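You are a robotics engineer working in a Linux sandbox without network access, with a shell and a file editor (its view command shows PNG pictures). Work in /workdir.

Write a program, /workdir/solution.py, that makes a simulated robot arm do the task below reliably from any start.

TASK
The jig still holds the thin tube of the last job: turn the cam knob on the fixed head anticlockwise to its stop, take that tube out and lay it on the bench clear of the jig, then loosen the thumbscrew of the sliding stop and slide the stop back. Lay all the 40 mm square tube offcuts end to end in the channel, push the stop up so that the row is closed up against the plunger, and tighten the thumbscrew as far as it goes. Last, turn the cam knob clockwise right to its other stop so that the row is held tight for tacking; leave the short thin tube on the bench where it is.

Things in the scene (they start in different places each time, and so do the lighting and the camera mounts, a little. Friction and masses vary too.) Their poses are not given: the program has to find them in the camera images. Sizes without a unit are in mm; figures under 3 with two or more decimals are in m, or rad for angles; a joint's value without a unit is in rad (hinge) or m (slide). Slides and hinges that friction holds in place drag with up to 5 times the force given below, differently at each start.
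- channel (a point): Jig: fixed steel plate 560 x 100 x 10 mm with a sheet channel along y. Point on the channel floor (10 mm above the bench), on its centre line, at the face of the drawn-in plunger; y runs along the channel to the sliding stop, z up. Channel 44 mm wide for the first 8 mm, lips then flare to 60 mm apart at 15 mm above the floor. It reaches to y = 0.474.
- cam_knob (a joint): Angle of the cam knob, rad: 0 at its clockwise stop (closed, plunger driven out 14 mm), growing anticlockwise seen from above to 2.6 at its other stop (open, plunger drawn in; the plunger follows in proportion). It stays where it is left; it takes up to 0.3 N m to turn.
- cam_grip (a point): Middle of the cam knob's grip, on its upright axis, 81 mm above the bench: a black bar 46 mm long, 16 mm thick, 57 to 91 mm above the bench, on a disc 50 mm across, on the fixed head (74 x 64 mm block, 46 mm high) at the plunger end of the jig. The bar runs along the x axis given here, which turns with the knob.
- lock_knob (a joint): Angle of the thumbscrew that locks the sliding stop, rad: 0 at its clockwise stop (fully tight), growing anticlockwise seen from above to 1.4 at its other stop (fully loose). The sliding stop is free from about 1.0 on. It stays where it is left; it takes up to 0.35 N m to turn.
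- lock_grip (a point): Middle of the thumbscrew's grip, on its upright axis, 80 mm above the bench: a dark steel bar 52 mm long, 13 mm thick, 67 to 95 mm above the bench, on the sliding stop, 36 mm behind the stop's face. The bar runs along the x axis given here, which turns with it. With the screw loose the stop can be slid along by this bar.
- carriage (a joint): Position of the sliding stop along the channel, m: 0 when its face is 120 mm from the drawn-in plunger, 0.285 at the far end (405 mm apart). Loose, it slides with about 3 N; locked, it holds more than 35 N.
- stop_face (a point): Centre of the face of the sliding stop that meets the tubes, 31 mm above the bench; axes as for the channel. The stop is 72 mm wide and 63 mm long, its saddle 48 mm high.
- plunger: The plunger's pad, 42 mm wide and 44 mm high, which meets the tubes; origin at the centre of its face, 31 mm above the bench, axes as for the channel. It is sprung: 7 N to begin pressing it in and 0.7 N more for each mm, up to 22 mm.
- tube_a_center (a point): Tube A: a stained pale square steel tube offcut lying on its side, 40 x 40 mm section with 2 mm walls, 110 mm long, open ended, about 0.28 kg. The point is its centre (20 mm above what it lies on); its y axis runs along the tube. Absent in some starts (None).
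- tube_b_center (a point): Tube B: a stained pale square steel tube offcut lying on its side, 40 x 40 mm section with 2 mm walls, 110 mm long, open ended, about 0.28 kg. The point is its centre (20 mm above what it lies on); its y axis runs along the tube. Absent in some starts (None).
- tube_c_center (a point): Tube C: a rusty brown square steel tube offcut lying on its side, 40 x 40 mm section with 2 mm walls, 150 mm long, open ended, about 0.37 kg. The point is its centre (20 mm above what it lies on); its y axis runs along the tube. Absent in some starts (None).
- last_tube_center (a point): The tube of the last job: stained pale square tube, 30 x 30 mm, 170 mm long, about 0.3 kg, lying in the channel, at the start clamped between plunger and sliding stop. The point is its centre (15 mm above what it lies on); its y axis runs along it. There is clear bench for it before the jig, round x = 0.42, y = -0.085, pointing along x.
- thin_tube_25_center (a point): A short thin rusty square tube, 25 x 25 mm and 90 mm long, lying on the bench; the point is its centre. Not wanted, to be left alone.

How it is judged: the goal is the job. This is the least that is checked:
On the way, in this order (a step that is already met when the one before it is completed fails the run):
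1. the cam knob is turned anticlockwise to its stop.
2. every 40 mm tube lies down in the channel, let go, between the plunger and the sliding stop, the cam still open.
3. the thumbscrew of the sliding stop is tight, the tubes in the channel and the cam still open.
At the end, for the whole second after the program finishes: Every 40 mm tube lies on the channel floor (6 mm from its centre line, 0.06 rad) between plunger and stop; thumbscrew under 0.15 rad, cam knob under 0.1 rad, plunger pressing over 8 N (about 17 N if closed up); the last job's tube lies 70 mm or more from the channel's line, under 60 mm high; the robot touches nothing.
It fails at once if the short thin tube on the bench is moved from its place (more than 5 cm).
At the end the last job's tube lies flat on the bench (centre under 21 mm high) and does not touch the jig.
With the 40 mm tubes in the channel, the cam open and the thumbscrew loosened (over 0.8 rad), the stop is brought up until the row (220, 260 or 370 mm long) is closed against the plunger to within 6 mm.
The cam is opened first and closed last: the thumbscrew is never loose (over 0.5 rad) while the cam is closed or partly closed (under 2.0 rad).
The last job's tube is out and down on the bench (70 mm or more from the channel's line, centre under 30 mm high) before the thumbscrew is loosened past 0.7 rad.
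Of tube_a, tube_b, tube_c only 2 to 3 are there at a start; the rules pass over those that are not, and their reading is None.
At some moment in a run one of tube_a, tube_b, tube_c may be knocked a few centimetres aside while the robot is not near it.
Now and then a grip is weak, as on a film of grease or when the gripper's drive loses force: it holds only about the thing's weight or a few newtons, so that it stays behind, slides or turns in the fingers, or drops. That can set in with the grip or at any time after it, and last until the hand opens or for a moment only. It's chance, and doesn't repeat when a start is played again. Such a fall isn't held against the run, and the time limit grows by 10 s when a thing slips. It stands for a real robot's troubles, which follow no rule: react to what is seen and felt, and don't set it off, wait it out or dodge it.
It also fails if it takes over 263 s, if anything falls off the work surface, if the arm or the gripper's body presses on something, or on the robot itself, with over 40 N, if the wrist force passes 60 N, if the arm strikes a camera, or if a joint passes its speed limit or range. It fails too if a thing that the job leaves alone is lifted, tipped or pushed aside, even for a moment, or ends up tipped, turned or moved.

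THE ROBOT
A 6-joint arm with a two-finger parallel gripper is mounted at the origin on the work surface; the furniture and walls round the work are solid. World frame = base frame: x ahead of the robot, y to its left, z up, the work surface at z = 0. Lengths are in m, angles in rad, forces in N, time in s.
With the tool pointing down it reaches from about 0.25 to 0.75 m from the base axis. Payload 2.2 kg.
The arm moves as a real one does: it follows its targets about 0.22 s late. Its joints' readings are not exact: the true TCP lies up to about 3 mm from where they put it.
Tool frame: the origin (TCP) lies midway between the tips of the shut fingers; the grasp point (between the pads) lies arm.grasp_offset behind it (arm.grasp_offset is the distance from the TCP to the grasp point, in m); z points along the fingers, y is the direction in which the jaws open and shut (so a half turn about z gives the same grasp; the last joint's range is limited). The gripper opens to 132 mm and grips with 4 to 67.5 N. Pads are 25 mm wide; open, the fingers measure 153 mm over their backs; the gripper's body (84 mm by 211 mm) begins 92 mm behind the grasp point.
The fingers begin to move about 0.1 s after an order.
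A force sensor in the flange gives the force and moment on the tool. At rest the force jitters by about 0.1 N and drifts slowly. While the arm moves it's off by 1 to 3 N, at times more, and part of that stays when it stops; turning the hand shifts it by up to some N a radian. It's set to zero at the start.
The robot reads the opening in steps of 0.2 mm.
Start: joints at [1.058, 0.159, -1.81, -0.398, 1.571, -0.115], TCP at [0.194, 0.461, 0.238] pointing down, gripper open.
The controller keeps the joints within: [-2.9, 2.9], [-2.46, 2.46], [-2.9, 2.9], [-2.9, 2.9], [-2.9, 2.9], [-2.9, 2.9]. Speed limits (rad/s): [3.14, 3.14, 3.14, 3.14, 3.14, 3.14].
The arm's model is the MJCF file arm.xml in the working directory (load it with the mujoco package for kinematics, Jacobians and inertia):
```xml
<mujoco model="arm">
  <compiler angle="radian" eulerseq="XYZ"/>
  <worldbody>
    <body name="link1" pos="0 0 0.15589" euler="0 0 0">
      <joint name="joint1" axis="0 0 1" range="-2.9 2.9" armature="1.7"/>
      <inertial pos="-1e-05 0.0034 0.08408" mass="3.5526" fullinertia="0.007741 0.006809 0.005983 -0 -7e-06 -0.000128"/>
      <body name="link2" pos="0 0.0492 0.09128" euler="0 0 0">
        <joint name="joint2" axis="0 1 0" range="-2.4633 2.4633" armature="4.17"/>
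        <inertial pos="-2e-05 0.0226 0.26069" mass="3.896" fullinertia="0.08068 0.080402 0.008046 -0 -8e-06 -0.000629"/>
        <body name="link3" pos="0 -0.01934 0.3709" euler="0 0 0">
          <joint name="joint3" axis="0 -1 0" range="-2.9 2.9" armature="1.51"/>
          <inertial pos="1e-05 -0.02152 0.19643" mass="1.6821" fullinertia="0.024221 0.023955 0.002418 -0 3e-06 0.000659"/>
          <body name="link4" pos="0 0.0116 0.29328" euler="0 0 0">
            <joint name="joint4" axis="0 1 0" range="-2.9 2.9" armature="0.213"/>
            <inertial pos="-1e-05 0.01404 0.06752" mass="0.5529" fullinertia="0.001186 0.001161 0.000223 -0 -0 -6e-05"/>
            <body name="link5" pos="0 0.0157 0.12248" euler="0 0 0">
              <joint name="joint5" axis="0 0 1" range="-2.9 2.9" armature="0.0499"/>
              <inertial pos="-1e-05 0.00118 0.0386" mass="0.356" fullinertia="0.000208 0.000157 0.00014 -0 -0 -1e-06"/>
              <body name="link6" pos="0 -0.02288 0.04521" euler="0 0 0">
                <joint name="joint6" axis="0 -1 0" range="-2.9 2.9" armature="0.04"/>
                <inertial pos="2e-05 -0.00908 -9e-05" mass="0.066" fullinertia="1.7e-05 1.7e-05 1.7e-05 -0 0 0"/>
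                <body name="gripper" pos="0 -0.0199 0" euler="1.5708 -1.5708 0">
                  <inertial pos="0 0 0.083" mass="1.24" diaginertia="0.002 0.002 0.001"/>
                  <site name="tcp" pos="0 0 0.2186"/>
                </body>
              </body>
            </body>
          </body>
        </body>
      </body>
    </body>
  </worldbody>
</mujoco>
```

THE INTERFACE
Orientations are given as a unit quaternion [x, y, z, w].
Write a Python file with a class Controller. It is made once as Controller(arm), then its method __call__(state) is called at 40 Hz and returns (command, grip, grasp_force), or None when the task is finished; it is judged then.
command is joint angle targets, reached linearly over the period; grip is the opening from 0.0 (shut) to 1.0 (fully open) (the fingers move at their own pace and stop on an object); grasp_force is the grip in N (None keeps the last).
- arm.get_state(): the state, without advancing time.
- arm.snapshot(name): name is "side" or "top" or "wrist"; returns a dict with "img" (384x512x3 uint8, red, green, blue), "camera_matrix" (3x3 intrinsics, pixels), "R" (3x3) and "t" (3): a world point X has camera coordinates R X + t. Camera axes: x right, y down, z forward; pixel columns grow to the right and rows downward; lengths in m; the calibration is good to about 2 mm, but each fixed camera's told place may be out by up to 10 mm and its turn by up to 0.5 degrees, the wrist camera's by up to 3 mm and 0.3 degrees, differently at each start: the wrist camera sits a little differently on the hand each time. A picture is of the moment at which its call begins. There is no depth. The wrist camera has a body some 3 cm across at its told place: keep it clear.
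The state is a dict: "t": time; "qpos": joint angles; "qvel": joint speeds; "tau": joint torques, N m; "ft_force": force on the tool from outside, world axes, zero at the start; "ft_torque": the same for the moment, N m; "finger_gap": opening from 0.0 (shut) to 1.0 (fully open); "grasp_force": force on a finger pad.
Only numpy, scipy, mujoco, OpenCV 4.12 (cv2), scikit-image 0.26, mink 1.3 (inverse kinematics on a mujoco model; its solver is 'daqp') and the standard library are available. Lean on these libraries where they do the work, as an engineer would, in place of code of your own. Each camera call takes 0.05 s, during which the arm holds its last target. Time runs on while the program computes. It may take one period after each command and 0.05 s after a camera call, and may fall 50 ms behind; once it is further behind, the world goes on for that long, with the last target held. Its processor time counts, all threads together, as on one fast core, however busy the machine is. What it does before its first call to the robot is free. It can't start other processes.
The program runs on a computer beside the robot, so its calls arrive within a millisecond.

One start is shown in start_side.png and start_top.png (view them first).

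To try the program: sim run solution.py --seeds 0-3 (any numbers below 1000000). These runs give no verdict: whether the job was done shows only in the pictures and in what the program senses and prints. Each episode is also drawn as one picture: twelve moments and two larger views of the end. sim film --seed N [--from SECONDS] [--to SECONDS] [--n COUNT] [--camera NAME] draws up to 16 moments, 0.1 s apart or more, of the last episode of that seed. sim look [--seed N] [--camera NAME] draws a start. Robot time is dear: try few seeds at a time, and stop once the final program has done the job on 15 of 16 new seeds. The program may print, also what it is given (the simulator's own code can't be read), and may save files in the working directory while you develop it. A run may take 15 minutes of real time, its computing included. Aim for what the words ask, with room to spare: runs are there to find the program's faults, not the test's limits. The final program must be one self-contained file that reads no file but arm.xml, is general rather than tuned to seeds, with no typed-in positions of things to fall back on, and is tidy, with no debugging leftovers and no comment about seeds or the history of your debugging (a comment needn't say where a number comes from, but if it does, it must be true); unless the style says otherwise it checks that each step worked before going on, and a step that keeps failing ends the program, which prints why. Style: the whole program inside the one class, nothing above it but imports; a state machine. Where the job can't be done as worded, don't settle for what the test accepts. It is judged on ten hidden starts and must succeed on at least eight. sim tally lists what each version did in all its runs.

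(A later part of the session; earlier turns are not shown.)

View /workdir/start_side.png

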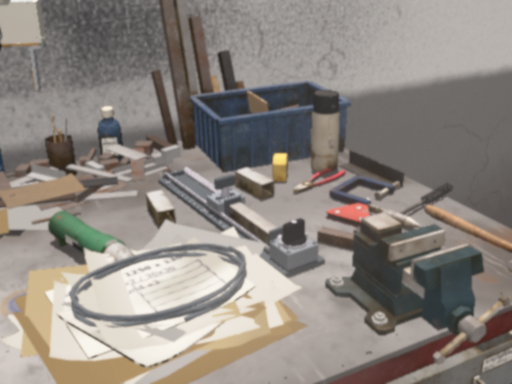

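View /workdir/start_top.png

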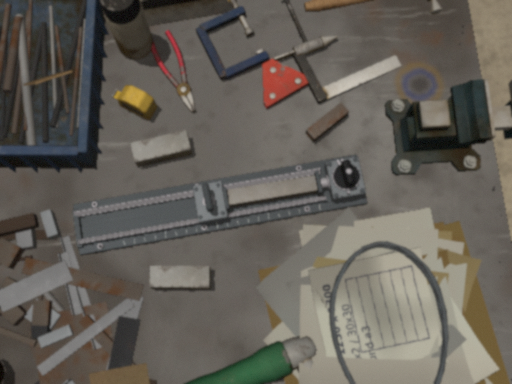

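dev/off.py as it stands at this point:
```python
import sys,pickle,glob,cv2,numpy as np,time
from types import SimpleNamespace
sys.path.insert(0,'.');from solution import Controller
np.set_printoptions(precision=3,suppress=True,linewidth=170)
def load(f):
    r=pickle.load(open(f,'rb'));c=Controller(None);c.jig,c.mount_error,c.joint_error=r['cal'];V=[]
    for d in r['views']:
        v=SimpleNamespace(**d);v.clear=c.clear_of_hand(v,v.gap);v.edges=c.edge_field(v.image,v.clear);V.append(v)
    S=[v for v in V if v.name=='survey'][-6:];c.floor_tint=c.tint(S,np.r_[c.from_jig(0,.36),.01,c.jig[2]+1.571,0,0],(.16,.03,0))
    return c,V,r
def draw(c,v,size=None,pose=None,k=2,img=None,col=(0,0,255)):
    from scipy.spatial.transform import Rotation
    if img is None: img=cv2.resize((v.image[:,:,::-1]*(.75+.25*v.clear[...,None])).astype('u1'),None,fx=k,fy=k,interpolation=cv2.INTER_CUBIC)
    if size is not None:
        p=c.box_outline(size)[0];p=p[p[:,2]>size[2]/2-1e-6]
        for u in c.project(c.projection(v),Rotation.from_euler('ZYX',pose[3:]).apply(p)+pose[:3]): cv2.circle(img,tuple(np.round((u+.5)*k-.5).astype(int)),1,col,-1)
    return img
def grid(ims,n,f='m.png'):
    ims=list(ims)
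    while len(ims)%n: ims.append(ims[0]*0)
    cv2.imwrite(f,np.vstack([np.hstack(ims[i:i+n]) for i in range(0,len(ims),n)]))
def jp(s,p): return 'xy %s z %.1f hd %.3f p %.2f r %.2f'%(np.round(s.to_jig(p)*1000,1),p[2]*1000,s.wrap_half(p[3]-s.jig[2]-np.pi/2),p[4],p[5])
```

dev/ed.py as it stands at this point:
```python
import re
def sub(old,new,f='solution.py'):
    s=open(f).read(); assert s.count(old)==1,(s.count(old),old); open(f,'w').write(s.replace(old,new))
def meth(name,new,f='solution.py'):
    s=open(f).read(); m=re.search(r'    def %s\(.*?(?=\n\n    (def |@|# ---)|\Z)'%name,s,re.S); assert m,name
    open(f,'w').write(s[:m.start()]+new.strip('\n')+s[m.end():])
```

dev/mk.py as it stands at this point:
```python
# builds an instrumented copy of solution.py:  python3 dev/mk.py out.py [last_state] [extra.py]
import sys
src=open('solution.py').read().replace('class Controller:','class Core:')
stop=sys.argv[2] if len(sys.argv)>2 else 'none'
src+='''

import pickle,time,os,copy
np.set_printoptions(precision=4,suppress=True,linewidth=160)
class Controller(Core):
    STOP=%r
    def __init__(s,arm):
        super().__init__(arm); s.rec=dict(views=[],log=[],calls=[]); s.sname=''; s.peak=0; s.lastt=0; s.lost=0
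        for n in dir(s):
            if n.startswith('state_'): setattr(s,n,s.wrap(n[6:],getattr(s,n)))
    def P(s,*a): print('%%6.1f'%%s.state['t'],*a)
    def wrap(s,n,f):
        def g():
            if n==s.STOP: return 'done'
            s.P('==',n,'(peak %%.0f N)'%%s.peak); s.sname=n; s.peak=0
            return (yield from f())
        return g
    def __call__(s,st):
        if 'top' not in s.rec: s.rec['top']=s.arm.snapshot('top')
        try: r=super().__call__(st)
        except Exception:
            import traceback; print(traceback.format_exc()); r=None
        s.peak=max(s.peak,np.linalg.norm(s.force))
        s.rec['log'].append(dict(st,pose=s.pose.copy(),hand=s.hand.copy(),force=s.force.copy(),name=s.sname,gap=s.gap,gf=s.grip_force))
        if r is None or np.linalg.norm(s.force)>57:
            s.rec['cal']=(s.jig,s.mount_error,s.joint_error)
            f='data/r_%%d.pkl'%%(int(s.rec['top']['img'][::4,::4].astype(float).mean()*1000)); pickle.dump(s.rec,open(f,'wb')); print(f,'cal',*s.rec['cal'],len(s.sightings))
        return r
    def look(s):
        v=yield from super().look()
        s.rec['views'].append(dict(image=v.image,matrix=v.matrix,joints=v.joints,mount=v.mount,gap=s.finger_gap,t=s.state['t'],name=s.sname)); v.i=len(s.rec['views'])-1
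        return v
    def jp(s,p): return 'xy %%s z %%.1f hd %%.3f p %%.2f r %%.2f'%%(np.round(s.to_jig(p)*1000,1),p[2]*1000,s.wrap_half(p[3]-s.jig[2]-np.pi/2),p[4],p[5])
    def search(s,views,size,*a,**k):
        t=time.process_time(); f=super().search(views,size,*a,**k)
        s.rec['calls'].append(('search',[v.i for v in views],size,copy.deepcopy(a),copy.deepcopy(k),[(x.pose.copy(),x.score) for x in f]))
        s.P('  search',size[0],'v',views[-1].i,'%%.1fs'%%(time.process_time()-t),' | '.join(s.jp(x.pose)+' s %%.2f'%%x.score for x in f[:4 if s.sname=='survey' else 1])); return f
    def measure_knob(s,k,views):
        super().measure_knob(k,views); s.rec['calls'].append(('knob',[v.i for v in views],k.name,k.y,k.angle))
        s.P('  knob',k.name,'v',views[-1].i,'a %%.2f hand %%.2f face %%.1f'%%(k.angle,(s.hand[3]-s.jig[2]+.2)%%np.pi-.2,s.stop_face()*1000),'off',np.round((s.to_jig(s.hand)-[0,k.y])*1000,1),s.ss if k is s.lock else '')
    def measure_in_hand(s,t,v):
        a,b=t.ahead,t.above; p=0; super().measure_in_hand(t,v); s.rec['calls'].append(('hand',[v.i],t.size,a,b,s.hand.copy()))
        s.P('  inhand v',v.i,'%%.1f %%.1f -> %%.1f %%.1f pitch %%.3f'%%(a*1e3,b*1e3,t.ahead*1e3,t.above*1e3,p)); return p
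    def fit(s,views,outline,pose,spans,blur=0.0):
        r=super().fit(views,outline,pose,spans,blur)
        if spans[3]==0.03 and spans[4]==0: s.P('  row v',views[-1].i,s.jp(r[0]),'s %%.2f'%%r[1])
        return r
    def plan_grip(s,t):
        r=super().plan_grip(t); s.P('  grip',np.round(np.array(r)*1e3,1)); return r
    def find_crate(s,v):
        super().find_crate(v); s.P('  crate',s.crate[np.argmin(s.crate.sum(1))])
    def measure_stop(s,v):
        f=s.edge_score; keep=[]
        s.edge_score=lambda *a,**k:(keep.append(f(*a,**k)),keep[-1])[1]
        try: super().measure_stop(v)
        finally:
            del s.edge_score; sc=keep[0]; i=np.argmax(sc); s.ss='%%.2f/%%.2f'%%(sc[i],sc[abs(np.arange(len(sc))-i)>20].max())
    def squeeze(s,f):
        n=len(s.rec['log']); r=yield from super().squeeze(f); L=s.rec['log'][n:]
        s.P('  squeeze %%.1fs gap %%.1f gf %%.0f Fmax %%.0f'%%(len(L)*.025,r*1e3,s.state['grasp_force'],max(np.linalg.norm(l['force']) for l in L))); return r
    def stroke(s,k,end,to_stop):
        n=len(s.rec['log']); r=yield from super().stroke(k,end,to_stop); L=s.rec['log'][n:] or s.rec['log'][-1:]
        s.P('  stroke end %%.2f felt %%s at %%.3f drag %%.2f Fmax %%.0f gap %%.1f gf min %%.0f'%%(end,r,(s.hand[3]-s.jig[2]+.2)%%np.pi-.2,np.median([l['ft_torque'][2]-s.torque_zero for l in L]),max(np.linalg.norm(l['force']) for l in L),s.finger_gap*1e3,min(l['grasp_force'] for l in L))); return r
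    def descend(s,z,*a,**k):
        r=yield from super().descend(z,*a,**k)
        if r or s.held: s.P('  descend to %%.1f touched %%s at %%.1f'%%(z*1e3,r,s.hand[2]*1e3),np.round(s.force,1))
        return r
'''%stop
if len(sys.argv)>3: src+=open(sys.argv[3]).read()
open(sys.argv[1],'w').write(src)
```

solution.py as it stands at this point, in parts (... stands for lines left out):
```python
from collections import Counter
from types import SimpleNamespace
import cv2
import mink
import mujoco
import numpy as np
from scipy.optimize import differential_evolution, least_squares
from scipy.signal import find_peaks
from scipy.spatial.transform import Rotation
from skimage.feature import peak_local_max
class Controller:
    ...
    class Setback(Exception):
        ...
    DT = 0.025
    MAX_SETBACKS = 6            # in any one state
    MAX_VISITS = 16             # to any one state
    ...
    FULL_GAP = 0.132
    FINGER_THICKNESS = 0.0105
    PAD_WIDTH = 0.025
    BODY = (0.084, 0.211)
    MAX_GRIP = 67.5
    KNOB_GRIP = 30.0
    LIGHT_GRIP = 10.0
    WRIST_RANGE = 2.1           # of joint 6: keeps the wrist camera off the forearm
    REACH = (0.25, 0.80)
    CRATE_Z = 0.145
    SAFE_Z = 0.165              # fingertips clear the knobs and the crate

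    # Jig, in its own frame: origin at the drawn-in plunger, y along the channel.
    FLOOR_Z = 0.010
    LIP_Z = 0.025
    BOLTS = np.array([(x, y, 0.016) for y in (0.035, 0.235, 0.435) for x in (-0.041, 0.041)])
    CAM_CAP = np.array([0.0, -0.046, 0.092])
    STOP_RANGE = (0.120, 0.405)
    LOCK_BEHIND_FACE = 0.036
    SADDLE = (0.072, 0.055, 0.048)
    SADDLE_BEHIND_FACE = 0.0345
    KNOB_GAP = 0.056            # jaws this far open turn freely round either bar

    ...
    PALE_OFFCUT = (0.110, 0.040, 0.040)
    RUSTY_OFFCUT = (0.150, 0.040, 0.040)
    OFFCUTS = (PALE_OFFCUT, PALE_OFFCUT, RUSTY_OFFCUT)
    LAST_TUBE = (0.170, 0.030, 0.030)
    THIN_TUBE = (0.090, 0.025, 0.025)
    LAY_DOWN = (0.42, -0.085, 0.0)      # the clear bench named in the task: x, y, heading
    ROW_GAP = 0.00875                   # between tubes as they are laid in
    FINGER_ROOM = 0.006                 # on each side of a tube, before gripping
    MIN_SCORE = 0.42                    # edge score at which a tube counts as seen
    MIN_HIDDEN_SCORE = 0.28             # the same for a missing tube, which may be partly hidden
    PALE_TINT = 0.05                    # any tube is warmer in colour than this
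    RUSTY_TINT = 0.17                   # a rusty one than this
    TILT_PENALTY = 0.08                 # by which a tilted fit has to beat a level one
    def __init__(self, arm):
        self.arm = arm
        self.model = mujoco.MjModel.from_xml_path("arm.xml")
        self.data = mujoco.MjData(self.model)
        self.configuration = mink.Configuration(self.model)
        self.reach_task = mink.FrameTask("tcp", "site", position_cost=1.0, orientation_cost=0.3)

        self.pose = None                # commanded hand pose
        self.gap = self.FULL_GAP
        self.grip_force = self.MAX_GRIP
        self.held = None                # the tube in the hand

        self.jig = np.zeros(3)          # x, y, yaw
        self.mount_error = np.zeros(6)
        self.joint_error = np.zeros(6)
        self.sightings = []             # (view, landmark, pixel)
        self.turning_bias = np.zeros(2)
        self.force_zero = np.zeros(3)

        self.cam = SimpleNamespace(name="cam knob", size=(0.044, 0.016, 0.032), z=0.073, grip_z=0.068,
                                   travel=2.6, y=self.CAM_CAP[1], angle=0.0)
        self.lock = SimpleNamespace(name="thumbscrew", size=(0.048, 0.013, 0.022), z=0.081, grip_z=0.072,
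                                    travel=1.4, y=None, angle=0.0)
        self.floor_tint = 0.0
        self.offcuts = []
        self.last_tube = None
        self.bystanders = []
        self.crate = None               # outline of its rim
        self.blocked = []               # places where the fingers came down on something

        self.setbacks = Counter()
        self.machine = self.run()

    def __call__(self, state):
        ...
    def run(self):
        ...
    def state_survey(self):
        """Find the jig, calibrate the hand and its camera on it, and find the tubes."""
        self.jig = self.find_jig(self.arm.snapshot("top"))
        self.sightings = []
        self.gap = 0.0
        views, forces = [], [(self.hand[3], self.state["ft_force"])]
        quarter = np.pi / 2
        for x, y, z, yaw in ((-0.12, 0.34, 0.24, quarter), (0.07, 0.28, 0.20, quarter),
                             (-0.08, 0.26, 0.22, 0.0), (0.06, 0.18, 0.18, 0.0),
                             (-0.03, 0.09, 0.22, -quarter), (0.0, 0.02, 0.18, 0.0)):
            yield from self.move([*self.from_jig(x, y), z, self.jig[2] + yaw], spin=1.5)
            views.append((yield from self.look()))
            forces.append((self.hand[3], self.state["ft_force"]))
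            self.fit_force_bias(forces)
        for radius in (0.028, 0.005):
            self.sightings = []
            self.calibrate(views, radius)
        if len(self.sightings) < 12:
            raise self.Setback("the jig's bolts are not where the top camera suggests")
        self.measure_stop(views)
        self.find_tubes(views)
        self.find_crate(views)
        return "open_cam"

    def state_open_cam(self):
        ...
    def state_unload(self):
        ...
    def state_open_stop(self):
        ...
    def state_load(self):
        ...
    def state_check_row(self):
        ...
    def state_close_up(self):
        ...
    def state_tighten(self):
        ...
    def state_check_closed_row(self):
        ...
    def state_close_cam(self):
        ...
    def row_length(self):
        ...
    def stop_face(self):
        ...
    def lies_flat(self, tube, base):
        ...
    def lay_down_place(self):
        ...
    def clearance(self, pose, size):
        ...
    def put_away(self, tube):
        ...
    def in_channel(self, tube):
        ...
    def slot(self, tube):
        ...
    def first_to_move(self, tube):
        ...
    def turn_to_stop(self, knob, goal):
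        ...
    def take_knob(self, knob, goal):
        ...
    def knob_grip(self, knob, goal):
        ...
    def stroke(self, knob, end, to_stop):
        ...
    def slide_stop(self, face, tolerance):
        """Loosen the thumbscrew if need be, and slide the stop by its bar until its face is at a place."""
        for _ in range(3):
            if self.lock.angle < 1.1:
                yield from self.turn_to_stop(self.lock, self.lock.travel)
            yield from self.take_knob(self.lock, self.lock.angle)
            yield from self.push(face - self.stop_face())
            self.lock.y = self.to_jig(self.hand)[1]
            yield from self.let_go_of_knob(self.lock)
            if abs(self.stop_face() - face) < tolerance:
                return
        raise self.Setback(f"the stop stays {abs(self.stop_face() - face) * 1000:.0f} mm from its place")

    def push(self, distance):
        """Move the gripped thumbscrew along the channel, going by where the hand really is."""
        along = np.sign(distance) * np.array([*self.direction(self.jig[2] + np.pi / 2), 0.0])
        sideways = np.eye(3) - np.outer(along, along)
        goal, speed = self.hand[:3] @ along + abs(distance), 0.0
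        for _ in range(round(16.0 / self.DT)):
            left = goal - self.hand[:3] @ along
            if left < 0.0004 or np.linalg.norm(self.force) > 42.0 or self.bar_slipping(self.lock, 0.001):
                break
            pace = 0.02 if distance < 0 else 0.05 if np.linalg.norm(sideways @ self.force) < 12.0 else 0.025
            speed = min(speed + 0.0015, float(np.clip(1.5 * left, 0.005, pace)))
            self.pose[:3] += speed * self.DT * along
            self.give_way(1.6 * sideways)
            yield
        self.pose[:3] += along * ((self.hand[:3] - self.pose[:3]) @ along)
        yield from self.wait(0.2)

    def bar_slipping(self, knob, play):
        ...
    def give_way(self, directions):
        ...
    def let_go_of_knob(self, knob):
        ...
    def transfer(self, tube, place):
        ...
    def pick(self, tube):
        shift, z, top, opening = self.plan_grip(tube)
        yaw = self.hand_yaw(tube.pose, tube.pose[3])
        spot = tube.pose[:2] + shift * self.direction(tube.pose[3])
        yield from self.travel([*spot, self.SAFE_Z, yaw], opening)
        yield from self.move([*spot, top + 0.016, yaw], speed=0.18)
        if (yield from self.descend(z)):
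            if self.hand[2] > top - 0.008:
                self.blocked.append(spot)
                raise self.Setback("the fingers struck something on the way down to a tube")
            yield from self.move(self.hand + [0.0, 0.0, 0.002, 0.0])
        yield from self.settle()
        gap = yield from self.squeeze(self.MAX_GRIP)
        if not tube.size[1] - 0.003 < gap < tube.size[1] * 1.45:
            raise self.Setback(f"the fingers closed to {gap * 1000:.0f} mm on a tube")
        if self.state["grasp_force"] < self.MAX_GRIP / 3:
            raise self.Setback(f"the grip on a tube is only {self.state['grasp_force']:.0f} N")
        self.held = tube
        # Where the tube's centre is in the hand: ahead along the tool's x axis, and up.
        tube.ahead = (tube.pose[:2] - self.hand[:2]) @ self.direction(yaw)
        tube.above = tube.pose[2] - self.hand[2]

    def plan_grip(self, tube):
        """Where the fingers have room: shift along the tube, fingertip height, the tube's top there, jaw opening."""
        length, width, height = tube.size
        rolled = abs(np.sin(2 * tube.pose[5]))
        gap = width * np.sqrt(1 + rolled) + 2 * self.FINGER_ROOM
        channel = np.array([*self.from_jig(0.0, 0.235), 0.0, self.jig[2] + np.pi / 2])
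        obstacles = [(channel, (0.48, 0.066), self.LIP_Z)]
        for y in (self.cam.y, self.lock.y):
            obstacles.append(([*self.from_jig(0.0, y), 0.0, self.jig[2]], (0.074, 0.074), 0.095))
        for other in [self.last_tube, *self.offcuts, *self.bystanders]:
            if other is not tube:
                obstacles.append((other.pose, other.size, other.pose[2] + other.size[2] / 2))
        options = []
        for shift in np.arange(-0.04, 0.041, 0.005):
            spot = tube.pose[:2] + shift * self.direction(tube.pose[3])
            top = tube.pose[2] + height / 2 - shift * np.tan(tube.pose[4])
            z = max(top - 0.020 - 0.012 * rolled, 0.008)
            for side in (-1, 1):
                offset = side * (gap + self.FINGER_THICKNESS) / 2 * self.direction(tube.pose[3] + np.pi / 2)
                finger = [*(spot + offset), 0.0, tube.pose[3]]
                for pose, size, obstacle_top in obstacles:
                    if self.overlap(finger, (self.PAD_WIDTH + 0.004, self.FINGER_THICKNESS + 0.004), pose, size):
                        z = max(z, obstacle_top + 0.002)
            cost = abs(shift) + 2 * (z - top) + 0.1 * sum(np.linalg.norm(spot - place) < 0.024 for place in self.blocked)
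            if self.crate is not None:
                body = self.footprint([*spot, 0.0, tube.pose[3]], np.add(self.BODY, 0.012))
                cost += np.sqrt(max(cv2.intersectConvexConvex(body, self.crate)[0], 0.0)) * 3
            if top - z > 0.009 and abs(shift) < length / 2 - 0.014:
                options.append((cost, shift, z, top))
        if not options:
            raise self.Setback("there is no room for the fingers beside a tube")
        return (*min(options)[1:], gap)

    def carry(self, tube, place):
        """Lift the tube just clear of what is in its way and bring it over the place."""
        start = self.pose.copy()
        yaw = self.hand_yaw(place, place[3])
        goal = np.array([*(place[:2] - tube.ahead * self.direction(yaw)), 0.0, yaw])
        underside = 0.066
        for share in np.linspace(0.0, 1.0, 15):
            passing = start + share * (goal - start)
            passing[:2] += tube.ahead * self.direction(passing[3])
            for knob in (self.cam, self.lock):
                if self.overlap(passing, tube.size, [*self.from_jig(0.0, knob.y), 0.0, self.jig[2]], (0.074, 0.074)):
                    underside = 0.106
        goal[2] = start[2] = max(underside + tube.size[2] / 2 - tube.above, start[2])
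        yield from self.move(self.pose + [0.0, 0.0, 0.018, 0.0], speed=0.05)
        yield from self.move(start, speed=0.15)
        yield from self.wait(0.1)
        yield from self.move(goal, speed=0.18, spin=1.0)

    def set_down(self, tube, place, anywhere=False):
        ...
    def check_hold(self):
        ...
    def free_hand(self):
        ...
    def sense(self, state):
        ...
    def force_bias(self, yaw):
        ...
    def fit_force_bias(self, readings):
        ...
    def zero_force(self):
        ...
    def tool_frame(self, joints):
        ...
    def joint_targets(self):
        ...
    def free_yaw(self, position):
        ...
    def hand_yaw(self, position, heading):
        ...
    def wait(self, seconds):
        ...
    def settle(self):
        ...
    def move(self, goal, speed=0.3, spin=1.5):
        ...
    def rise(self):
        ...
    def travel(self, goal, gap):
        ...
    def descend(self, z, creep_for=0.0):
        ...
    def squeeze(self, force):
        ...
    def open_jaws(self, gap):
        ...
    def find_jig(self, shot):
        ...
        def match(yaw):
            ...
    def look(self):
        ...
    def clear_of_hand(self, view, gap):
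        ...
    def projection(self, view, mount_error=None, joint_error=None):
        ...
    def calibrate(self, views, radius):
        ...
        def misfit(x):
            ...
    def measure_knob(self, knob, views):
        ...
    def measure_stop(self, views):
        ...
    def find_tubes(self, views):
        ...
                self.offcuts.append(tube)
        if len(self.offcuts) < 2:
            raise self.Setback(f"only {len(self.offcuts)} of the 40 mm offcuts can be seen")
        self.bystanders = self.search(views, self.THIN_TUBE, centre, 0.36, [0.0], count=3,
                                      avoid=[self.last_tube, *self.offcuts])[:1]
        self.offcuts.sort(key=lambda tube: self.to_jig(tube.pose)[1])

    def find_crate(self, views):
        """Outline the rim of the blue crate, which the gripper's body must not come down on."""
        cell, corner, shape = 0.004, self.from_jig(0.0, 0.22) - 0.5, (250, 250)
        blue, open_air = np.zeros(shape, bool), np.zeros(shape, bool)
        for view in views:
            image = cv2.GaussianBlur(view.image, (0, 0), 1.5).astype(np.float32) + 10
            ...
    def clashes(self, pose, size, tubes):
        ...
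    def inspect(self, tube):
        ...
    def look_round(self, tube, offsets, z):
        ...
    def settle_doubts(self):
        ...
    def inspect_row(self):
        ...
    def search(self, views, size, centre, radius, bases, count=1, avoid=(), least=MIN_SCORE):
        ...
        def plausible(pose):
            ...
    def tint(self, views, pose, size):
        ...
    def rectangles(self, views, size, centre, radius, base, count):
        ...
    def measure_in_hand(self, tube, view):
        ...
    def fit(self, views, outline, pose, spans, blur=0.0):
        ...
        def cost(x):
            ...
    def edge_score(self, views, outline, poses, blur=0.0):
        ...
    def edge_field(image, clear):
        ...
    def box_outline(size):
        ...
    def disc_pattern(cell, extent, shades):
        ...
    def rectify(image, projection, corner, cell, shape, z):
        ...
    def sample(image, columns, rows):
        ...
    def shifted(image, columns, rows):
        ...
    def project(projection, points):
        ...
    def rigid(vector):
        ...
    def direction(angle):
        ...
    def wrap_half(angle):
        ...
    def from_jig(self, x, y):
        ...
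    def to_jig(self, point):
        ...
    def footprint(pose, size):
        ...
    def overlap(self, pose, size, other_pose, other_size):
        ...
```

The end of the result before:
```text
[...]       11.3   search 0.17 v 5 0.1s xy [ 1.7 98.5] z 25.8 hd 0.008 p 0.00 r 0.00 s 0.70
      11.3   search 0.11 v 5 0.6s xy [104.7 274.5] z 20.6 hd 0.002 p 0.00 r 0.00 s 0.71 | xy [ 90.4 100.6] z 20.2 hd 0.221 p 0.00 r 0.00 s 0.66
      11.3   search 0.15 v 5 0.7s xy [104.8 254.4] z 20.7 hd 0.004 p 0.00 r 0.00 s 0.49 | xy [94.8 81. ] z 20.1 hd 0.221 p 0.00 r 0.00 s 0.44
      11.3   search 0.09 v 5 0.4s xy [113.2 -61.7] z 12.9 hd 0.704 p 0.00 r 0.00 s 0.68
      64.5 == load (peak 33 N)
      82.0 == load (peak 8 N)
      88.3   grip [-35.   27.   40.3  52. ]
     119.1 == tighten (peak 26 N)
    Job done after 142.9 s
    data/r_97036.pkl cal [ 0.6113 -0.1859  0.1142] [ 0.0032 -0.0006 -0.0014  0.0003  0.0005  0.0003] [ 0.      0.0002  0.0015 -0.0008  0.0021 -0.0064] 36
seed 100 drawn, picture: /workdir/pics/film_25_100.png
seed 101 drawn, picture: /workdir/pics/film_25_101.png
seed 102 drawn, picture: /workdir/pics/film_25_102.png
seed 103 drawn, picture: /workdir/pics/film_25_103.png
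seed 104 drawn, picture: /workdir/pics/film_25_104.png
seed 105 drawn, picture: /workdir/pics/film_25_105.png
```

```bash
cd /workdir; sed -n '/^seed 102: /,/^seed 103: /p' dev/r1.log | awk '$1>105 && $1<130'; sed -n '/^seed 103: /,/^seed 104: /p' dev/r1.log | awk '$1>82 && $1<125';sed -n '/^seed 105: /,$p' dev/r1.log | awk '$1>81 && $1<103'; python3 - <<'E'
import sys;sys.path.insert(0,'dev')
from off import *
ims=[]
for f,spans in (('data/r_97699.pkl',((60,65.3,6),(95.4,96.3,2),(105,105.9,2))),('data/r_96807.pkl',((112.6,113.7,3),))):
 c,V,r=load(f)
 for a,b,k in spans:
  print()
  for l in [l for l in r['log'] if a<l['t']<b][::k]: print('%.2f'%l['t'],c.to_jig(l['hand'])*1e3,l['hand'],np.round(l['force'],0),'%.1f %.0f %.0f'%(l['finger_gap']*132,l['grasp_force'],l['gf']))
for f,a,b in (('data/r_96807.pkl',108,118),('data/r_97036.pkl',82,89),('data/r_97699.pkl',88,99)):
 c,V,r=load(f); ims+=[draw(c,v,k=1) for v in V if a<v.t<b][-3:]
grid(ims,3)
E
sim film --seed 102 --from 112.5 --to 114 --n 4 --camera side
```

View /workdir/m.png

```text
     106.9   search 0.11 v 30 0.8s xy [165.8 336.3] z 20.7 hd 0.030 p 0.00 r 0.00 s 0.73
     109.6   search 0.11 v 32 1.2s xy [165.8 335.9] z 20.1 hd 0.025 p 0.00 r 0.00 s 0.72
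     109.6   grip [-10.   20.1  40.1  52. ]
     113.6   descend to 20.1 touched True at 50.0 [-4.6 -1.6  7.7]
    113.6 s, load: the fingers struck something on the way down to a tube
     115.5 == load (peak 17 N)
     117.5   search 0.11 v 34 0.8s xy [165.8 336.1] z 19.7 hd 0.028 p 0.00 r 0.00 s 0.75
     117.5   grip [-35.   19.7  39.7  52. ]
     122.6   squeeze 0.7s gap 39.6 gf 67 Fmax 1
     125.5   inhand v 35 34.9 -0.2 -> 34.6 -0.2 pitch 0.000
     128.0   descend to 25.2 touched True at 29.6 [-2.1 -0.1  9.6]
      84.0   search 0.11 v 23 0.7s xy [ 0.6 63.3] z 30.7 hd 0.000 p 0.00 r 0.00 s 0.63
      84.0 == load (peak 10 N)
      87.7   search 0.15 v 25 0.8s xy [143.4 298.6] z 20.9 hd -0.511 p 0.00 r 0.00 s 0.64
      90.5   search 0.15 v 27 1.3s xy [143.6 298.7] z 20.6 hd -0.510 p 0.00 r 0.00 s 0.65
      90.5   grip [-0.  20.6 40.6 52. ]
      96.2   squeeze 0.7s gap 39.9 gf 17 Fmax 1
    96.2 s, load: the grip on a tube is only 17 N
      98.5 == load (peak 6 N)
     100.6   search 0.15 v 29 0.9s xy [143.3 298.6] z 21.1 hd -0.511 p 0.00 r 0.00 s 0.68
     100.6   grip [-0.  21.1 41.1 52. ]
     105.8   squeeze 0.7s gap 39.9 gf 22 Fmax 1
    105.8 s, load: the grip on a tube is only 22 N
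     108.1 == load (peak 3 N)
     110.2   search 0.15 v 31 0.8s xy [143.1 298.6] z 20.9 hd -0.513 p 0.00 r 0.00 s 0.67
     110.2   grip [-0.  20.9 40.9 52. ]
     115.5   squeeze 0.7s gap 39.6 gf 67 Fmax 2
     118.4   inhand v 32 -0.0 -0.1 -> 0.9 -0.1 pitch 0.000
     121.0   descend to 25.1 touched True at 30.9 [-1.8  0.3  7.2]
     124.5   search 0.15 v 34 0.8s xy [  1.  201.5] z 30.1 hd -0.002 p 0.00 r 0.00 s 0.73
     124.5 == load (peak 11 N)
     124.5 == check_row (peak 0 N)
      82.0   search 0.11 v 23 0.7s xy [ 0.5 63. ] z 30.1 hd 0.005 p 0.00 r 0.00 s 0.65
      82.0 == load (peak 8 N)
      85.5   search 0.11 v 25 0.8s xy [ 70.  295.2] z 19.8 hd -0.002 p 0.00 r 0.00 s 0.77
      88.3   search 0.11 v 27 1.2s xy [ 70.1 294.7] z 20.3 hd 0.002 p 0.00 r 0.00 s 0.73
      88.3   grip [-35.   27.   40.3  52. ]
      93.6   squeeze 0.7s gap 39.4 gf 68 Fmax 3
      96.7   inhand v 28 34.9 -6.9 -> 35.5 -6.9 pitch 0.000
     100.6   descend to 31.9 touched True at 37.0 [-1.3  0.8  7.2]

60.02 [ -0.029 216.857] [ 0.575 -0.016  0.071  1.575] [13. -1. -7.] 12.9 10 10
60.17 [ -0.013 216.86 ] [ 0.575 -0.016  0.071  1.575] [14. -1. -8.] 12.9 22 22
60.33 [  0.031 216.845] [ 0.575 -0.016  0.071  1.575] [11. -0. -9.] 12.9 22 28
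60.48 [  0.072 216.833] [ 0.575 -0.016  0.071  1.575] [ 10.  -0. -11.] 12.9 30 30
60.62 [  0.07  216.834] [ 0.575 -0.016  0.071  1.575] [ 10.   0. -13.] 12.9 30 30
60.77 [  0.081 216.832] [ 0.575 -0.016  0.071  1.574] [  9.  -0. -13.] 12.9 30 30
60.92 [  0.097 216.921] [ 0.575 -0.016  0.071  1.572] [  9.  -5. -11.] 12.9 30 30
61.08 [  0.112 217.065] [ 0.575 -0.016  0.071  1.569] [ 10. -11.  -9.] 12.9 30 30
61.23 [  0.288 219.083] [ 0.575 -0.014  0.071  1.567] [ -1. -13.  -1.] 12.9 30 30
61.38 [  0.537 222.137] [ 0.575 -0.011  0.071  1.565] [-16. -15.  11.] 12.9 30 30
61.52 [  0.64  226.196] [ 0.574 -0.007  0.071  1.564] [-24. -17.  28.] 12.9 30 30
61.67 [  0.429 230.813] [ 0.573 -0.002  0.071  1.565] [-10. -14.  13.] 12.9 30 30
61.83 [  0.268 235.562] [0.572 0.002 0.071 1.565] [  0. -12.   2.] 12.9 30 30
61.98 [  0.199 240.291] [0.571 0.007 0.071 1.566] [  5. -12.  -3.] 12.9 30 30
62.12 [  0.184 245.455] [0.57  0.012 0.071 1.566] [  5. -11.  -3.] 12.9 30 30
62.27 [  0.195 251.676] [0.569 0.018 0.071 1.566] [  5. -11.  -3.] 12.9 30 30
62.42 [  0.222 258.728] [0.568 0.025 0.071 1.566] [  4. -11.  -2.] 12.9 30 30
62.58 [  0.231 266.081] [0.567 0.032 0.071 1.566] [  4. -12.  -1.] 12.9 30 30
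62.73 [  0.249 273.533] [0.566 0.04  0.071 1.566] [  3. -12.  -0.] 12.9 30 30
62.88 [  0.257 281.01 ] [0.564 0.047 0.071 1.566] [  2. -12.   0.] 12.9 30 30
63.02 [  0.269 288.494] [0.563 0.054 0.071 1.566] [  1. -12.   1.] 12.9 30 30
63.17 [  0.285 295.992] [0.562 0.062 0.071 1.566] [  1. -12.   1.] 12.9 30 30
63.33 [  0.291 303.483] [0.56  0.069 0.071 1.566] [  0. -12.   2.] 12.9 30 30
63.48 [  0.301 310.983] [0.559 0.077 0.071 1.566] [  0. -12.   3.] 12.9 30 30
63.62 [  0.315 318.483] [0.558 0.084 0.071 1.566] [ -2. -12.   3.] 12.9 30 30
63.77 [  0.322 325.999] [0.557 0.091 0.071 1.566] [ -1. -13.   4.] 12.9 30 30
63.92 [  0.332 333.383] [0.555 0.099 0.071 1.566] [ -1. -13.   4.] 12.9 30 30
64.08 [  0.306 339.911] [0.554 0.105 0.071 1.566] [ -0. -12.   3.] 12.9 30 30
64.22 [  0.265 345.062] [0.553 0.11  0.071 1.566] [  2. -11.   1.] 12.9 30 30
64.38 [  0.224 348.827] [0.553 0.114 0.071 1.566] [  6. -11.  -2.] 12.9 30 30
64.53 [  0.19  351.459] [0.552 0.116 0.071 1.566] [  7. -11.  -3.] 12.9 30 30
64.67 [  0.17  353.213] [0.552 0.118 0.071 1.566] [  8. -10.  -4.] 12.9 30 30
64.83 [  0.155 354.361] [0.551 0.119 0.071 1.566] [ 10. -10.  -6.] 12.9 30 30
64.97 [  0.141 355.204] [0.551 0.12  0.071 1.566] [ 10. -10.  -6.] 12.9 30 30
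65.12 [  0.127 355.934] [0.551 0.121 0.071 1.566] [ 11. -10.  -7.] 12.9 30 30
65.28 [  0.145 356.167] [0.551 0.121 0.071 1.567] [10. -9. -7.] 12.9 30 30

95.41 [143.443 298.765] [0.702 0.089 0.022 1.235] [ 0.  0. -1.] 52.0 0 20
95.46 [143.475 298.761] [0.702 0.089 0.021 1.235] [-0. -0. -1.] 52.0 0 20
95.51 [143.524 298.754] [0.702 0.089 0.021 1.235] [-0. -0. -1.] 52.0 0 20
95.56 [143.555 298.75 ] [0.702 0.089 0.021 1.235] [-0. -0. -1.] 52.0 0 20
95.61 [143.602 298.742] [0.702 0.089 0.021 1.235] [-0. -0. -0.] 52.0 0 10
95.66 [143.643 298.738] [0.702 0.089 0.021 1.235] [-0. -0.  0.] 52.0 0 10
95.71 [143.662 298.74 ] [0.702 0.089 0.021 1.235] [-0. -0.  0.] 49.9 0 10
95.76 [143.669 298.738] [0.702 0.089 0.021 1.235] [-0. -0.  0.] 40.7 0 10
95.81 [143.693 298.722] [0.702 0.089 0.021 1.235] [ 0. -0.  0.] 39.9 10 10
95.86 [143.694 298.723] [0.702 0.089 0.021 1.235] [-0.  0.  1.] 39.9 10 10
95.91 [143.692 298.724] [0.702 0.089 0.021 1.235] [ 0. -0.  1.] 39.9 16 22
95.96 [143.697 298.708] [0.702 0.089 0.021 1.235] [-0. -1.  0.] 39.9 28 34
96.01 [143.693 298.719] [0.702 0.089 0.021 1.235] [-0. -0.  1.] 39.9 18 46
96.06 [143.693 298.712] [0.702 0.089 0.021 1.235] [-0. -0.  1.] 39.9 17 58
96.11 [143.695 298.715] [0.702 0.089 0.021 1.235] [-0. -0.  1.] 39.9 17 68
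96.16 [143.693 298.715] [0.702 0.089 0.021 1.235] [-0. -0.  1.] 39.9 17 68
96.21 [143.691 298.717] [0.702 0.089 0.021 1.235] [-0. -0.  1.] 39.9 17 68
96.26 [143.693 298.72 ] [0.702 0.089 0.021 1.235] [-0. -0.  1.] 39.9 17 68

105.02 [143.124 298.654] [0.702 0.089 0.022 1.234] [0. 1. 0.] 52.0 0 68
105.07 [143.153 298.65 ] [0.702 0.089 0.022 1.234] [-0.  1. -0.] 52.0 0 68
105.12 [143.194 298.651] [0.702 0.089 0.021 1.234] [ 0.  0. -0.] 52.0 0 68
105.17 [143.245 298.638] [0.702 0.089 0.021 1.234] [-0.  0. -0.] 52.0 0 68
105.22 [143.279 298.635] [0.702 0.089 0.021 1.234] [-0. -0. -0.] 52.0 0 10
105.27 [143.324 298.63 ] [0.702 0.089 0.021 1.234] [-0. -0. -0.] 52.0 0 10
105.32 [143.338 298.623] [0.702 0.089 0.021 1.234] [-0. -0.  0.] 49.9 0 10
105.37 [143.354 298.629] [0.702 0.089 0.021 1.234] [-0. -0.  0.] 40.7 0 10
105.42 [143.376 298.619] [0.702 0.089 0.021 1.234] [-0.  0.  0.] 39.9 10 10
105.47 [143.378 298.621] [0.702 0.089 0.021 1.234] [ 0. -0.  0.] 39.9 10 10
105.52 [143.377 298.621] [0.702 0.089 0.021 1.234] [ 0. -0. -0.] 39.9 16 22
105.57 [143.384 298.614] [0.702 0.089 0.021 1.234] [ 0. -0. -1.] 39.9 26 34
105.62 [143.377 298.616] [0.702 0.089 0.021 1.234] [ 0. -0. -0.] 39.9 23 46
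105.67 [143.38 298.62] [0.702 0.089 0.021 1.234] [ 0. -1. -0.] 39.9 22 58
105.72 [143.379 298.619] [0.702 0.089 0.021 1.234] [ 0. -1. -0.] 39.9 22 68
105.77 [143.379 298.616] [0.702 0.089 0.021 1.234] [ 1. -0. -0.] 39.9 22 68
105.82 [143.378 298.614] [0.702 0.089 0.021 1.234] [ 0. -1. -0.] 39.9 22 68
105.87 [143.386 298.62 ] [0.702 0.089 0.021 1.234] [ 0. -0.  0.] 39.9 22 68

112.61 [166.261 326.767] [0.73  0.128 0.059 1.676] [0. 0. 3.] 52.0 0 20
112.68 [166.322 326.767] [0.73  0.128 0.058 1.676] [ 0. -0.  3.] 52.0 0 20
112.76 [166.281 326.781] [0.73  0.128 0.057 1.676] [ 1. -1.  3.] 52.0 0 20
112.83 [166.198 326.766] [0.73  0.128 0.057 1.676] [1. 0. 3.] 52.0 0 20
112.91 [166.133 326.772] [0.73  0.128 0.057 1.676] [ 0. -0.  3.] 52.0 0 20
112.98 [166.069 326.768] [0.73  0.128 0.056 1.676] [1. 0. 3.] 52.0 0 20
113.06 [166.032 326.767] [0.73  0.128 0.056 1.676] [0. 0. 3.] 52.0 0 20
113.13 [165.998 326.772] [0.73  0.128 0.056 1.676] [0. 0. 3.] 52.0 0 20
113.21 [165.978 326.767] [0.73  0.128 0.056 1.676] [ 0. -0. -1.] 52.0 0 20
113.28 [166.052 326.771] [0.73  0.128 0.056 1.676] [ 0. -0.  0.] 52.0 0 20
113.36 [166.112 326.769] [0.73  0.128 0.055 1.676] [0. 0. 0.] 52.0 0 20
113.43 [166.045 326.775] [0.73  0.128 0.053 1.676] [ 1. -0.  0.] 52.0 0 20
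113.51 [165.947 326.771] [0.73  0.128 0.051 1.676] [ 1. -0. -1.] 52.0 0 20
113.58 [166.373 326.775] [0.73  0.128 0.05  1.676] [-5. -2.  8.] 52.0 4 20
113.66 [166.884 326.801] [0.731 0.128 0.05  1.676] [-10.  -1.  13.] 52.0 8 20
picture: /workdir/pics/part_2_102.png
```

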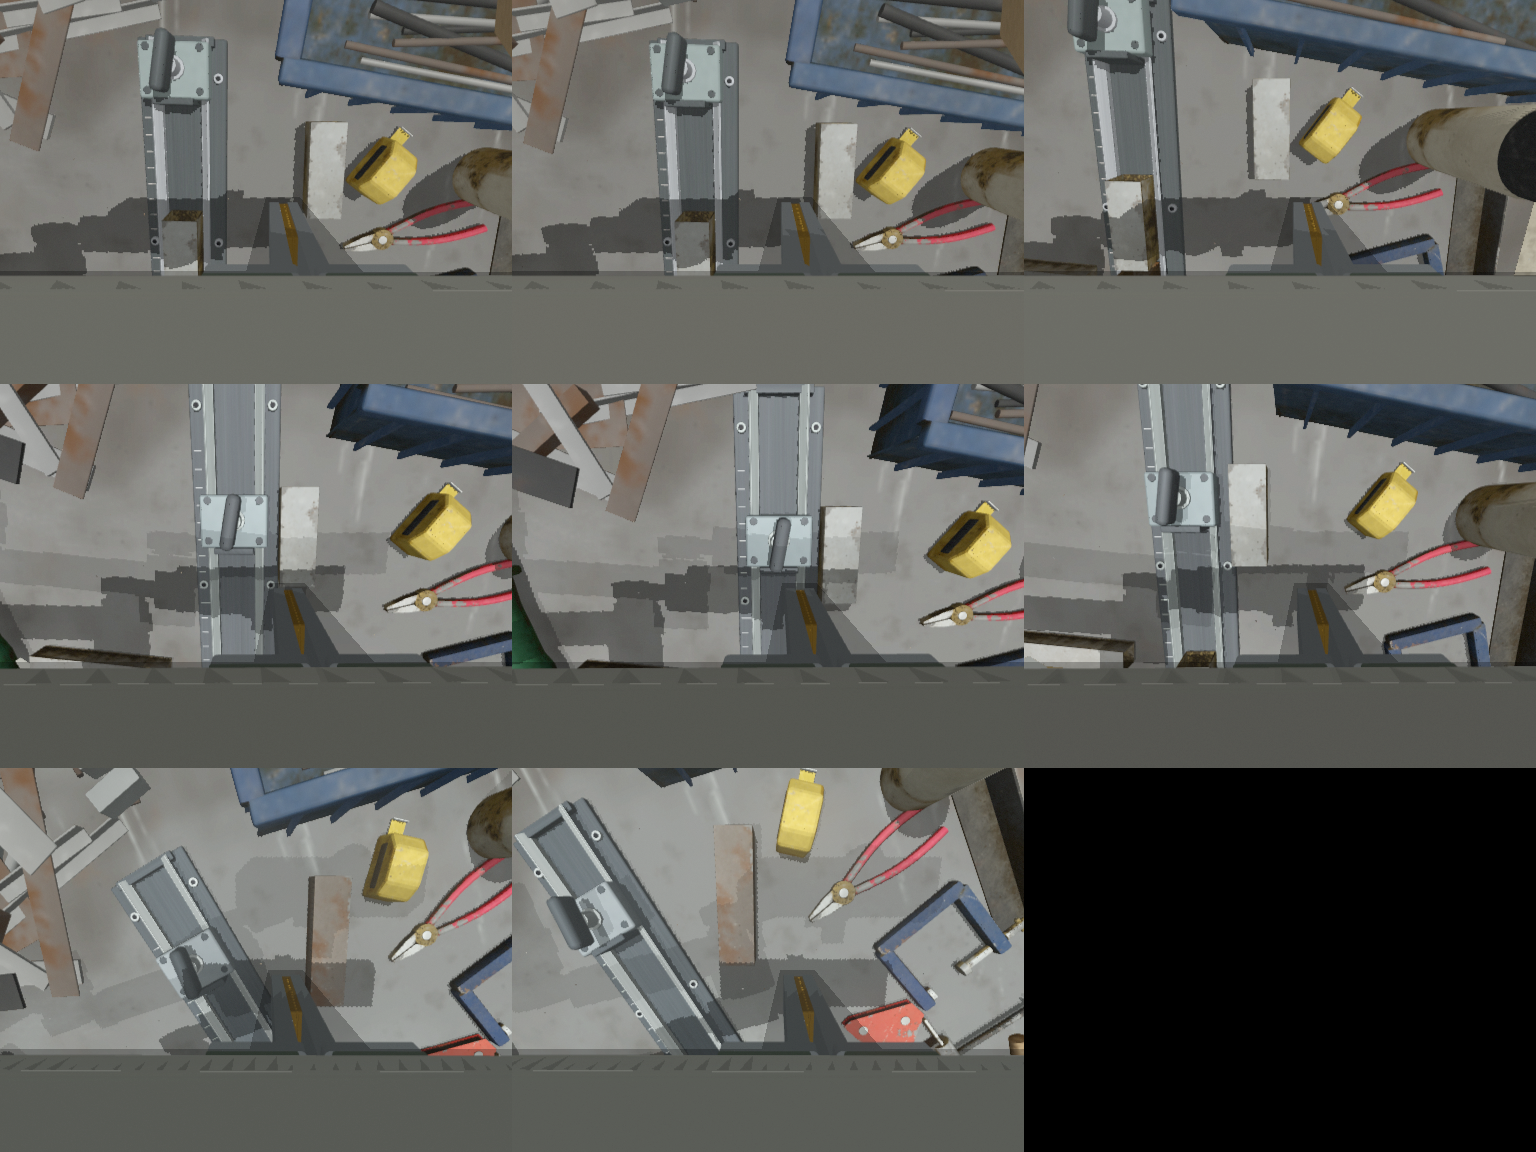

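```bash
cd /workdir; python3 - <<'E'
import sys;sys.path.insert(0,'dev')
from ed import *
meth('find_crate','''
    def find_coloured(self, views, strong, weak, excess, z):
        """Outline, at a height, of the largest thing with one colour channel well above another; None if absent."""
        cell, corner, shape = 0.004, self.from_jig(0.0, 0.22) - 0.5, (250, 250)
        coloured, open_air = np.zeros(shape, bool), np.zeros(shape, bool)
        for view in views:
            image = cv2.GaussianBlur(view.image, (0, 0), 1.5).astype(np.float32) + 10
            ratio = np.log(image[..., strong] / image[..., weak])
            tinted = ratio - np.median(ratio) > excess
            for plan, mask in ((coloured, tinted), (open_air, ~tinted & (image.mean(2) > 0.6 * np.median(image)))):
                plan |= self.rectify(mask * view.clear, self.projection(view), corner, cell, shape, z) > 0.5
        solid = cv2.morphologyEx(np.uint8(coloured & ~open_air), cv2.MORPH_OPEN, np.ones((3, 3)))
        contours, _ = cv2.findContours(solid, cv2.RETR_EXTERNAL, cv2.CHAIN_APPROX_SIMPLE)
        if not contours:
            return None
        return np.float32(corner + cell * cv2.convexHull(max(contours, key=cv2.contourArea))[:, 0])
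''')
sub("        self.find_crate(views)\n","""        red, green, blue = range(3)
        self.crate = self.find_coloured(views, blue, red, 0.17, self.CRATE_Z)
        self.tape = self.find_coloured(views, green, blue, 0.5, self.TAPE_Z)
""")
sub("    CRATE_Z = 0.145\n","    CRATE_Z = 0.145             # rim of the blue crate, in the way of the gripper's body\n    TAPE_Z = 0.04               # yellow tape measure, in the way of the fingers\n")
sub("        self.crate = None               # outline of its rim\n","        self.crate = None\n        self.tape = None\n")
meth('plan_grip','''
    def plan_grip(self, tube):
        """Where the fingers have room: shift along the tube, fingertip height, the tube's top there, jaw opening."""
        (length, width, height), (heading, pitch, roll) = tube.size, tube.pose[3:]
        rolled = abs(np.sin(2 * roll))
        opening = width * np.sqrt(1 + rolled) + 2 * self.FINGER_ROOM
        finger_size = (self.PAD_WIDTH + 0.004, self.FINGER_THICKNESS + 0.004)
        to_finger = (opening + self.FINGER_THICKNESS) / 2 * self.direction(heading + np.pi / 2)
        obstacles = self.jig_parts() + [(other.pose, other.size, other.pose[2] + other.size[2] / 2)
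                                        for other in [self.last_tube, *self.offcuts, *self.bystanders]
                                        if other is not tube]
        options = []
        for shift in np.linspace(-1, 1, 21) * min(length / 2 - 0.009, 0.06):
            spot = tube.pose[:2] + shift * self.direction(heading)
            top = tube.pose[2] + height / 2 - shift * np.tan(pitch)
            z = max(top - 0.020 - 0.012 * rolled, 0.008)
            cost = abs(shift) + 0.1 * sum(np.linalg.norm(spot - place) < 0.024 for place in self.blocked)
            cost += 3 * self.intrusion([*spot, 0.0, heading], np.add(self.BODY, 0.012), self.crate)
            for finger in ([*(spot + to_finger), 0.0, heading], [*(spot - to_finger), 0.0, heading]):
                cost += 3 * self.intrusion(finger, np.add(finger_size, 0.012), self.tape)
                for pose, size, obstacle_top in obstacles:
                    if self.overlap(finger, finger_size, pose, size):
                        z = max(z, obstacle_top + 0.002)
            if top - z > 0.009:
                options.append((cost - 2 * (top - z), shift, z, top))
        if not options:
            raise self.Setback("there is no room for the fingers beside a tube")
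        return (*min(options)[1:], opening)

    def jig_parts(self):
        """(pose, size, height) of the channel, the head, the stop's saddle and the room its thumbscrew takes."""
        parts = ((0.235, (0.066, 0.480), self.LIP_Z),
                 (self.cam.y, (0.074, 0.092), self.KNOB_TOP),
                 (self.stop_face() + self.SADDLE_BEHIND_FACE, self.SADDLE, self.SADDLE[2]),
                 (self.lock.y, (0.054, 0.074), self.KNOB_TOP))
        return [([*self.from_jig(0.0, y), 0.0, self.jig[2]], size, height) for y, size, height in parts]
''')
sub("""        underside = 0.066
""","""        underside = 0.066       # over the other tubes, even if it has sagged in the fingers
""")
sub("""            for knob in (self.cam, self.lock):
                if self.overlap(passing, tube.size, [*self.from_jig(0.0, knob.y), 0.0, self.jig[2]], (0.074, 0.074)):
                    underside = 0.106
""","""            for pose, size, height in self.jig_parts():
                if self.overlap(passing, np.add(tube.size, 0.004), pose, size):
                    underside = max(underside, height + 0.011)
""")
sub("    LIP_Z = 0.025\n","    LIP_Z = 0.025\n    KNOB_TOP = 0.095\n")
meth('overlap','''
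    def intrusion(self, pose, size, outline):
        """Root of the area that a box's footprint shares with a convex outline, which may be None."""
        if outline is None:
            return 0.0
        area, _ = cv2.intersectConvexConvex(1000 * self.footprint(pose, size), 1000 * outline)
        return np.sqrt(max(area, 0.0)) / 1000

    def overlap(self, pose, size, other_pose, other_size):
        return self.intrusion(pose, size, self.footprint(other_pose, other_size)) > 0
''')
sub("""        gap = yield from self.squeeze(self.MAX_GRIP)
        if not tube.size[1] - 0.003 < gap < tube.size[1] * 1.45:
            raise self.Setback(f"the fingers closed to {gap * 1000:.0f} mm on a tube")
        if self.state["grasp_force"] < self.MAX_GRIP / 3:
            raise self.Setback(f"the grip on a tube is only {self.state['grasp_force']:.0f} N")
""","""        for _ in range(3):
            gap = yield from self.squeeze(self.MAX_GRIP)
            if not tube.size[1] - 0.003 < gap < tube.size[1] * 1.45:
                raise self.Setback(f"the fingers closed to {gap * 1000:.0f} mm on a tube")
            if self.state["grasp_force"] > 0.6 * self.MAX_GRIP:
                break
            print(f"{self.state['t']:.1f} s: the grip is only {self.state['grasp_force']:.0f} N; gripping again")
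            yield from self.open_jaws(opening)
        else:
            raise self.Setback("the grip on a tube stays weak")
""")
sub("""            pace = 0.02 if distance < 0 else 0.05 if np.linalg.norm(sideways @ self.force) < 12.0 else 0.025
            speed = min(speed + 0.0015, float(np.clip(1.5 * left, 0.005, pace)))
""","""            pace = np.interp(np.linalg.norm(sideways @ self.force), [12.0, 26.0], [0.05, 0.01])
            if distance < 0:
                pace = min(pace, 0.02)      # it is about to meet the tubes
            speed = min(speed + 0.0007, float(np.clip(1.5 * left, 0.005, pace)))
""")
sub("""    def find_crate(s,v):
        super().find_crate(v); s.P('  crate',s.crate[np.argmin(s.crate.sum(1))])
""","",'dev/mk.py')
import os;os.system('echo >> solution.py')
from off import *
for f in sorted(glob.glob('data/r_*')):
    c,V,r=load(f);V=[v for v in V if v.name=='survey'][-6:];t=c.find_coloured(V,1,2,.5,.04);k=c.find_coloured(V,2,0,.17,.145);print(f,t.min(0),t.max(0),k.min(0),k.max(0))
E
tail -c 200 solution.py | cat -A | tail -3
```

```text
data/r_84300.pkl [0.765 0.115] [0.805 0.159] [0.637 0.183] [0.817 0.267]
data/r_93095.pkl [0.768 0.114] [0.796 0.142] [0.624 0.19 ] [0.832 0.322]
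data/r_93715.pkl [0.766 0.114] [0.798 0.146] [0.626 0.194] [0.826 0.322]
data/r_93823.pkl [0.766 0.114] [0.806 0.158] [0.618 0.186] [0.81  0.278]
data/r_96807.pkl [0.765 0.113] [0.805 0.157] [0.629 0.189] [0.825 0.317]
data/r_97036.pkl [0.77  0.113] [0.798 0.153] [0.646 0.201] [0.838 0.333]
data/r_97167.pkl [0.768 0.116] [0.808 0.152] [0.652 0.192] [0.812 0.268]
data/r_97304.pkl [0.769 0.116] [0.797 0.136] [0.625 0.188] [0.833 0.304]
data/r_97699.pkl [0.775 0.115] [0.803 0.135] [0.655 0.191] [0.803 0.247]
data/r_98857.pkl [0.774 0.118] [0.806 0.154] [0.634 0.186] [0.834 0.298]
data/r_98979.pkl [0.774 0.115] [0.798 0.131] [0.63  0.191] [0.826 0.323]
data/r_99007.pkl [0.767 0.115] [0.799 0.155] [0.643 0.183] [0.823 0.259]
$
    def overlap(self, pose, size, other_pose, other_size):$
        return self.intrusion(pose, size, self.footprint(other_pose, other_size)) > 0$
```

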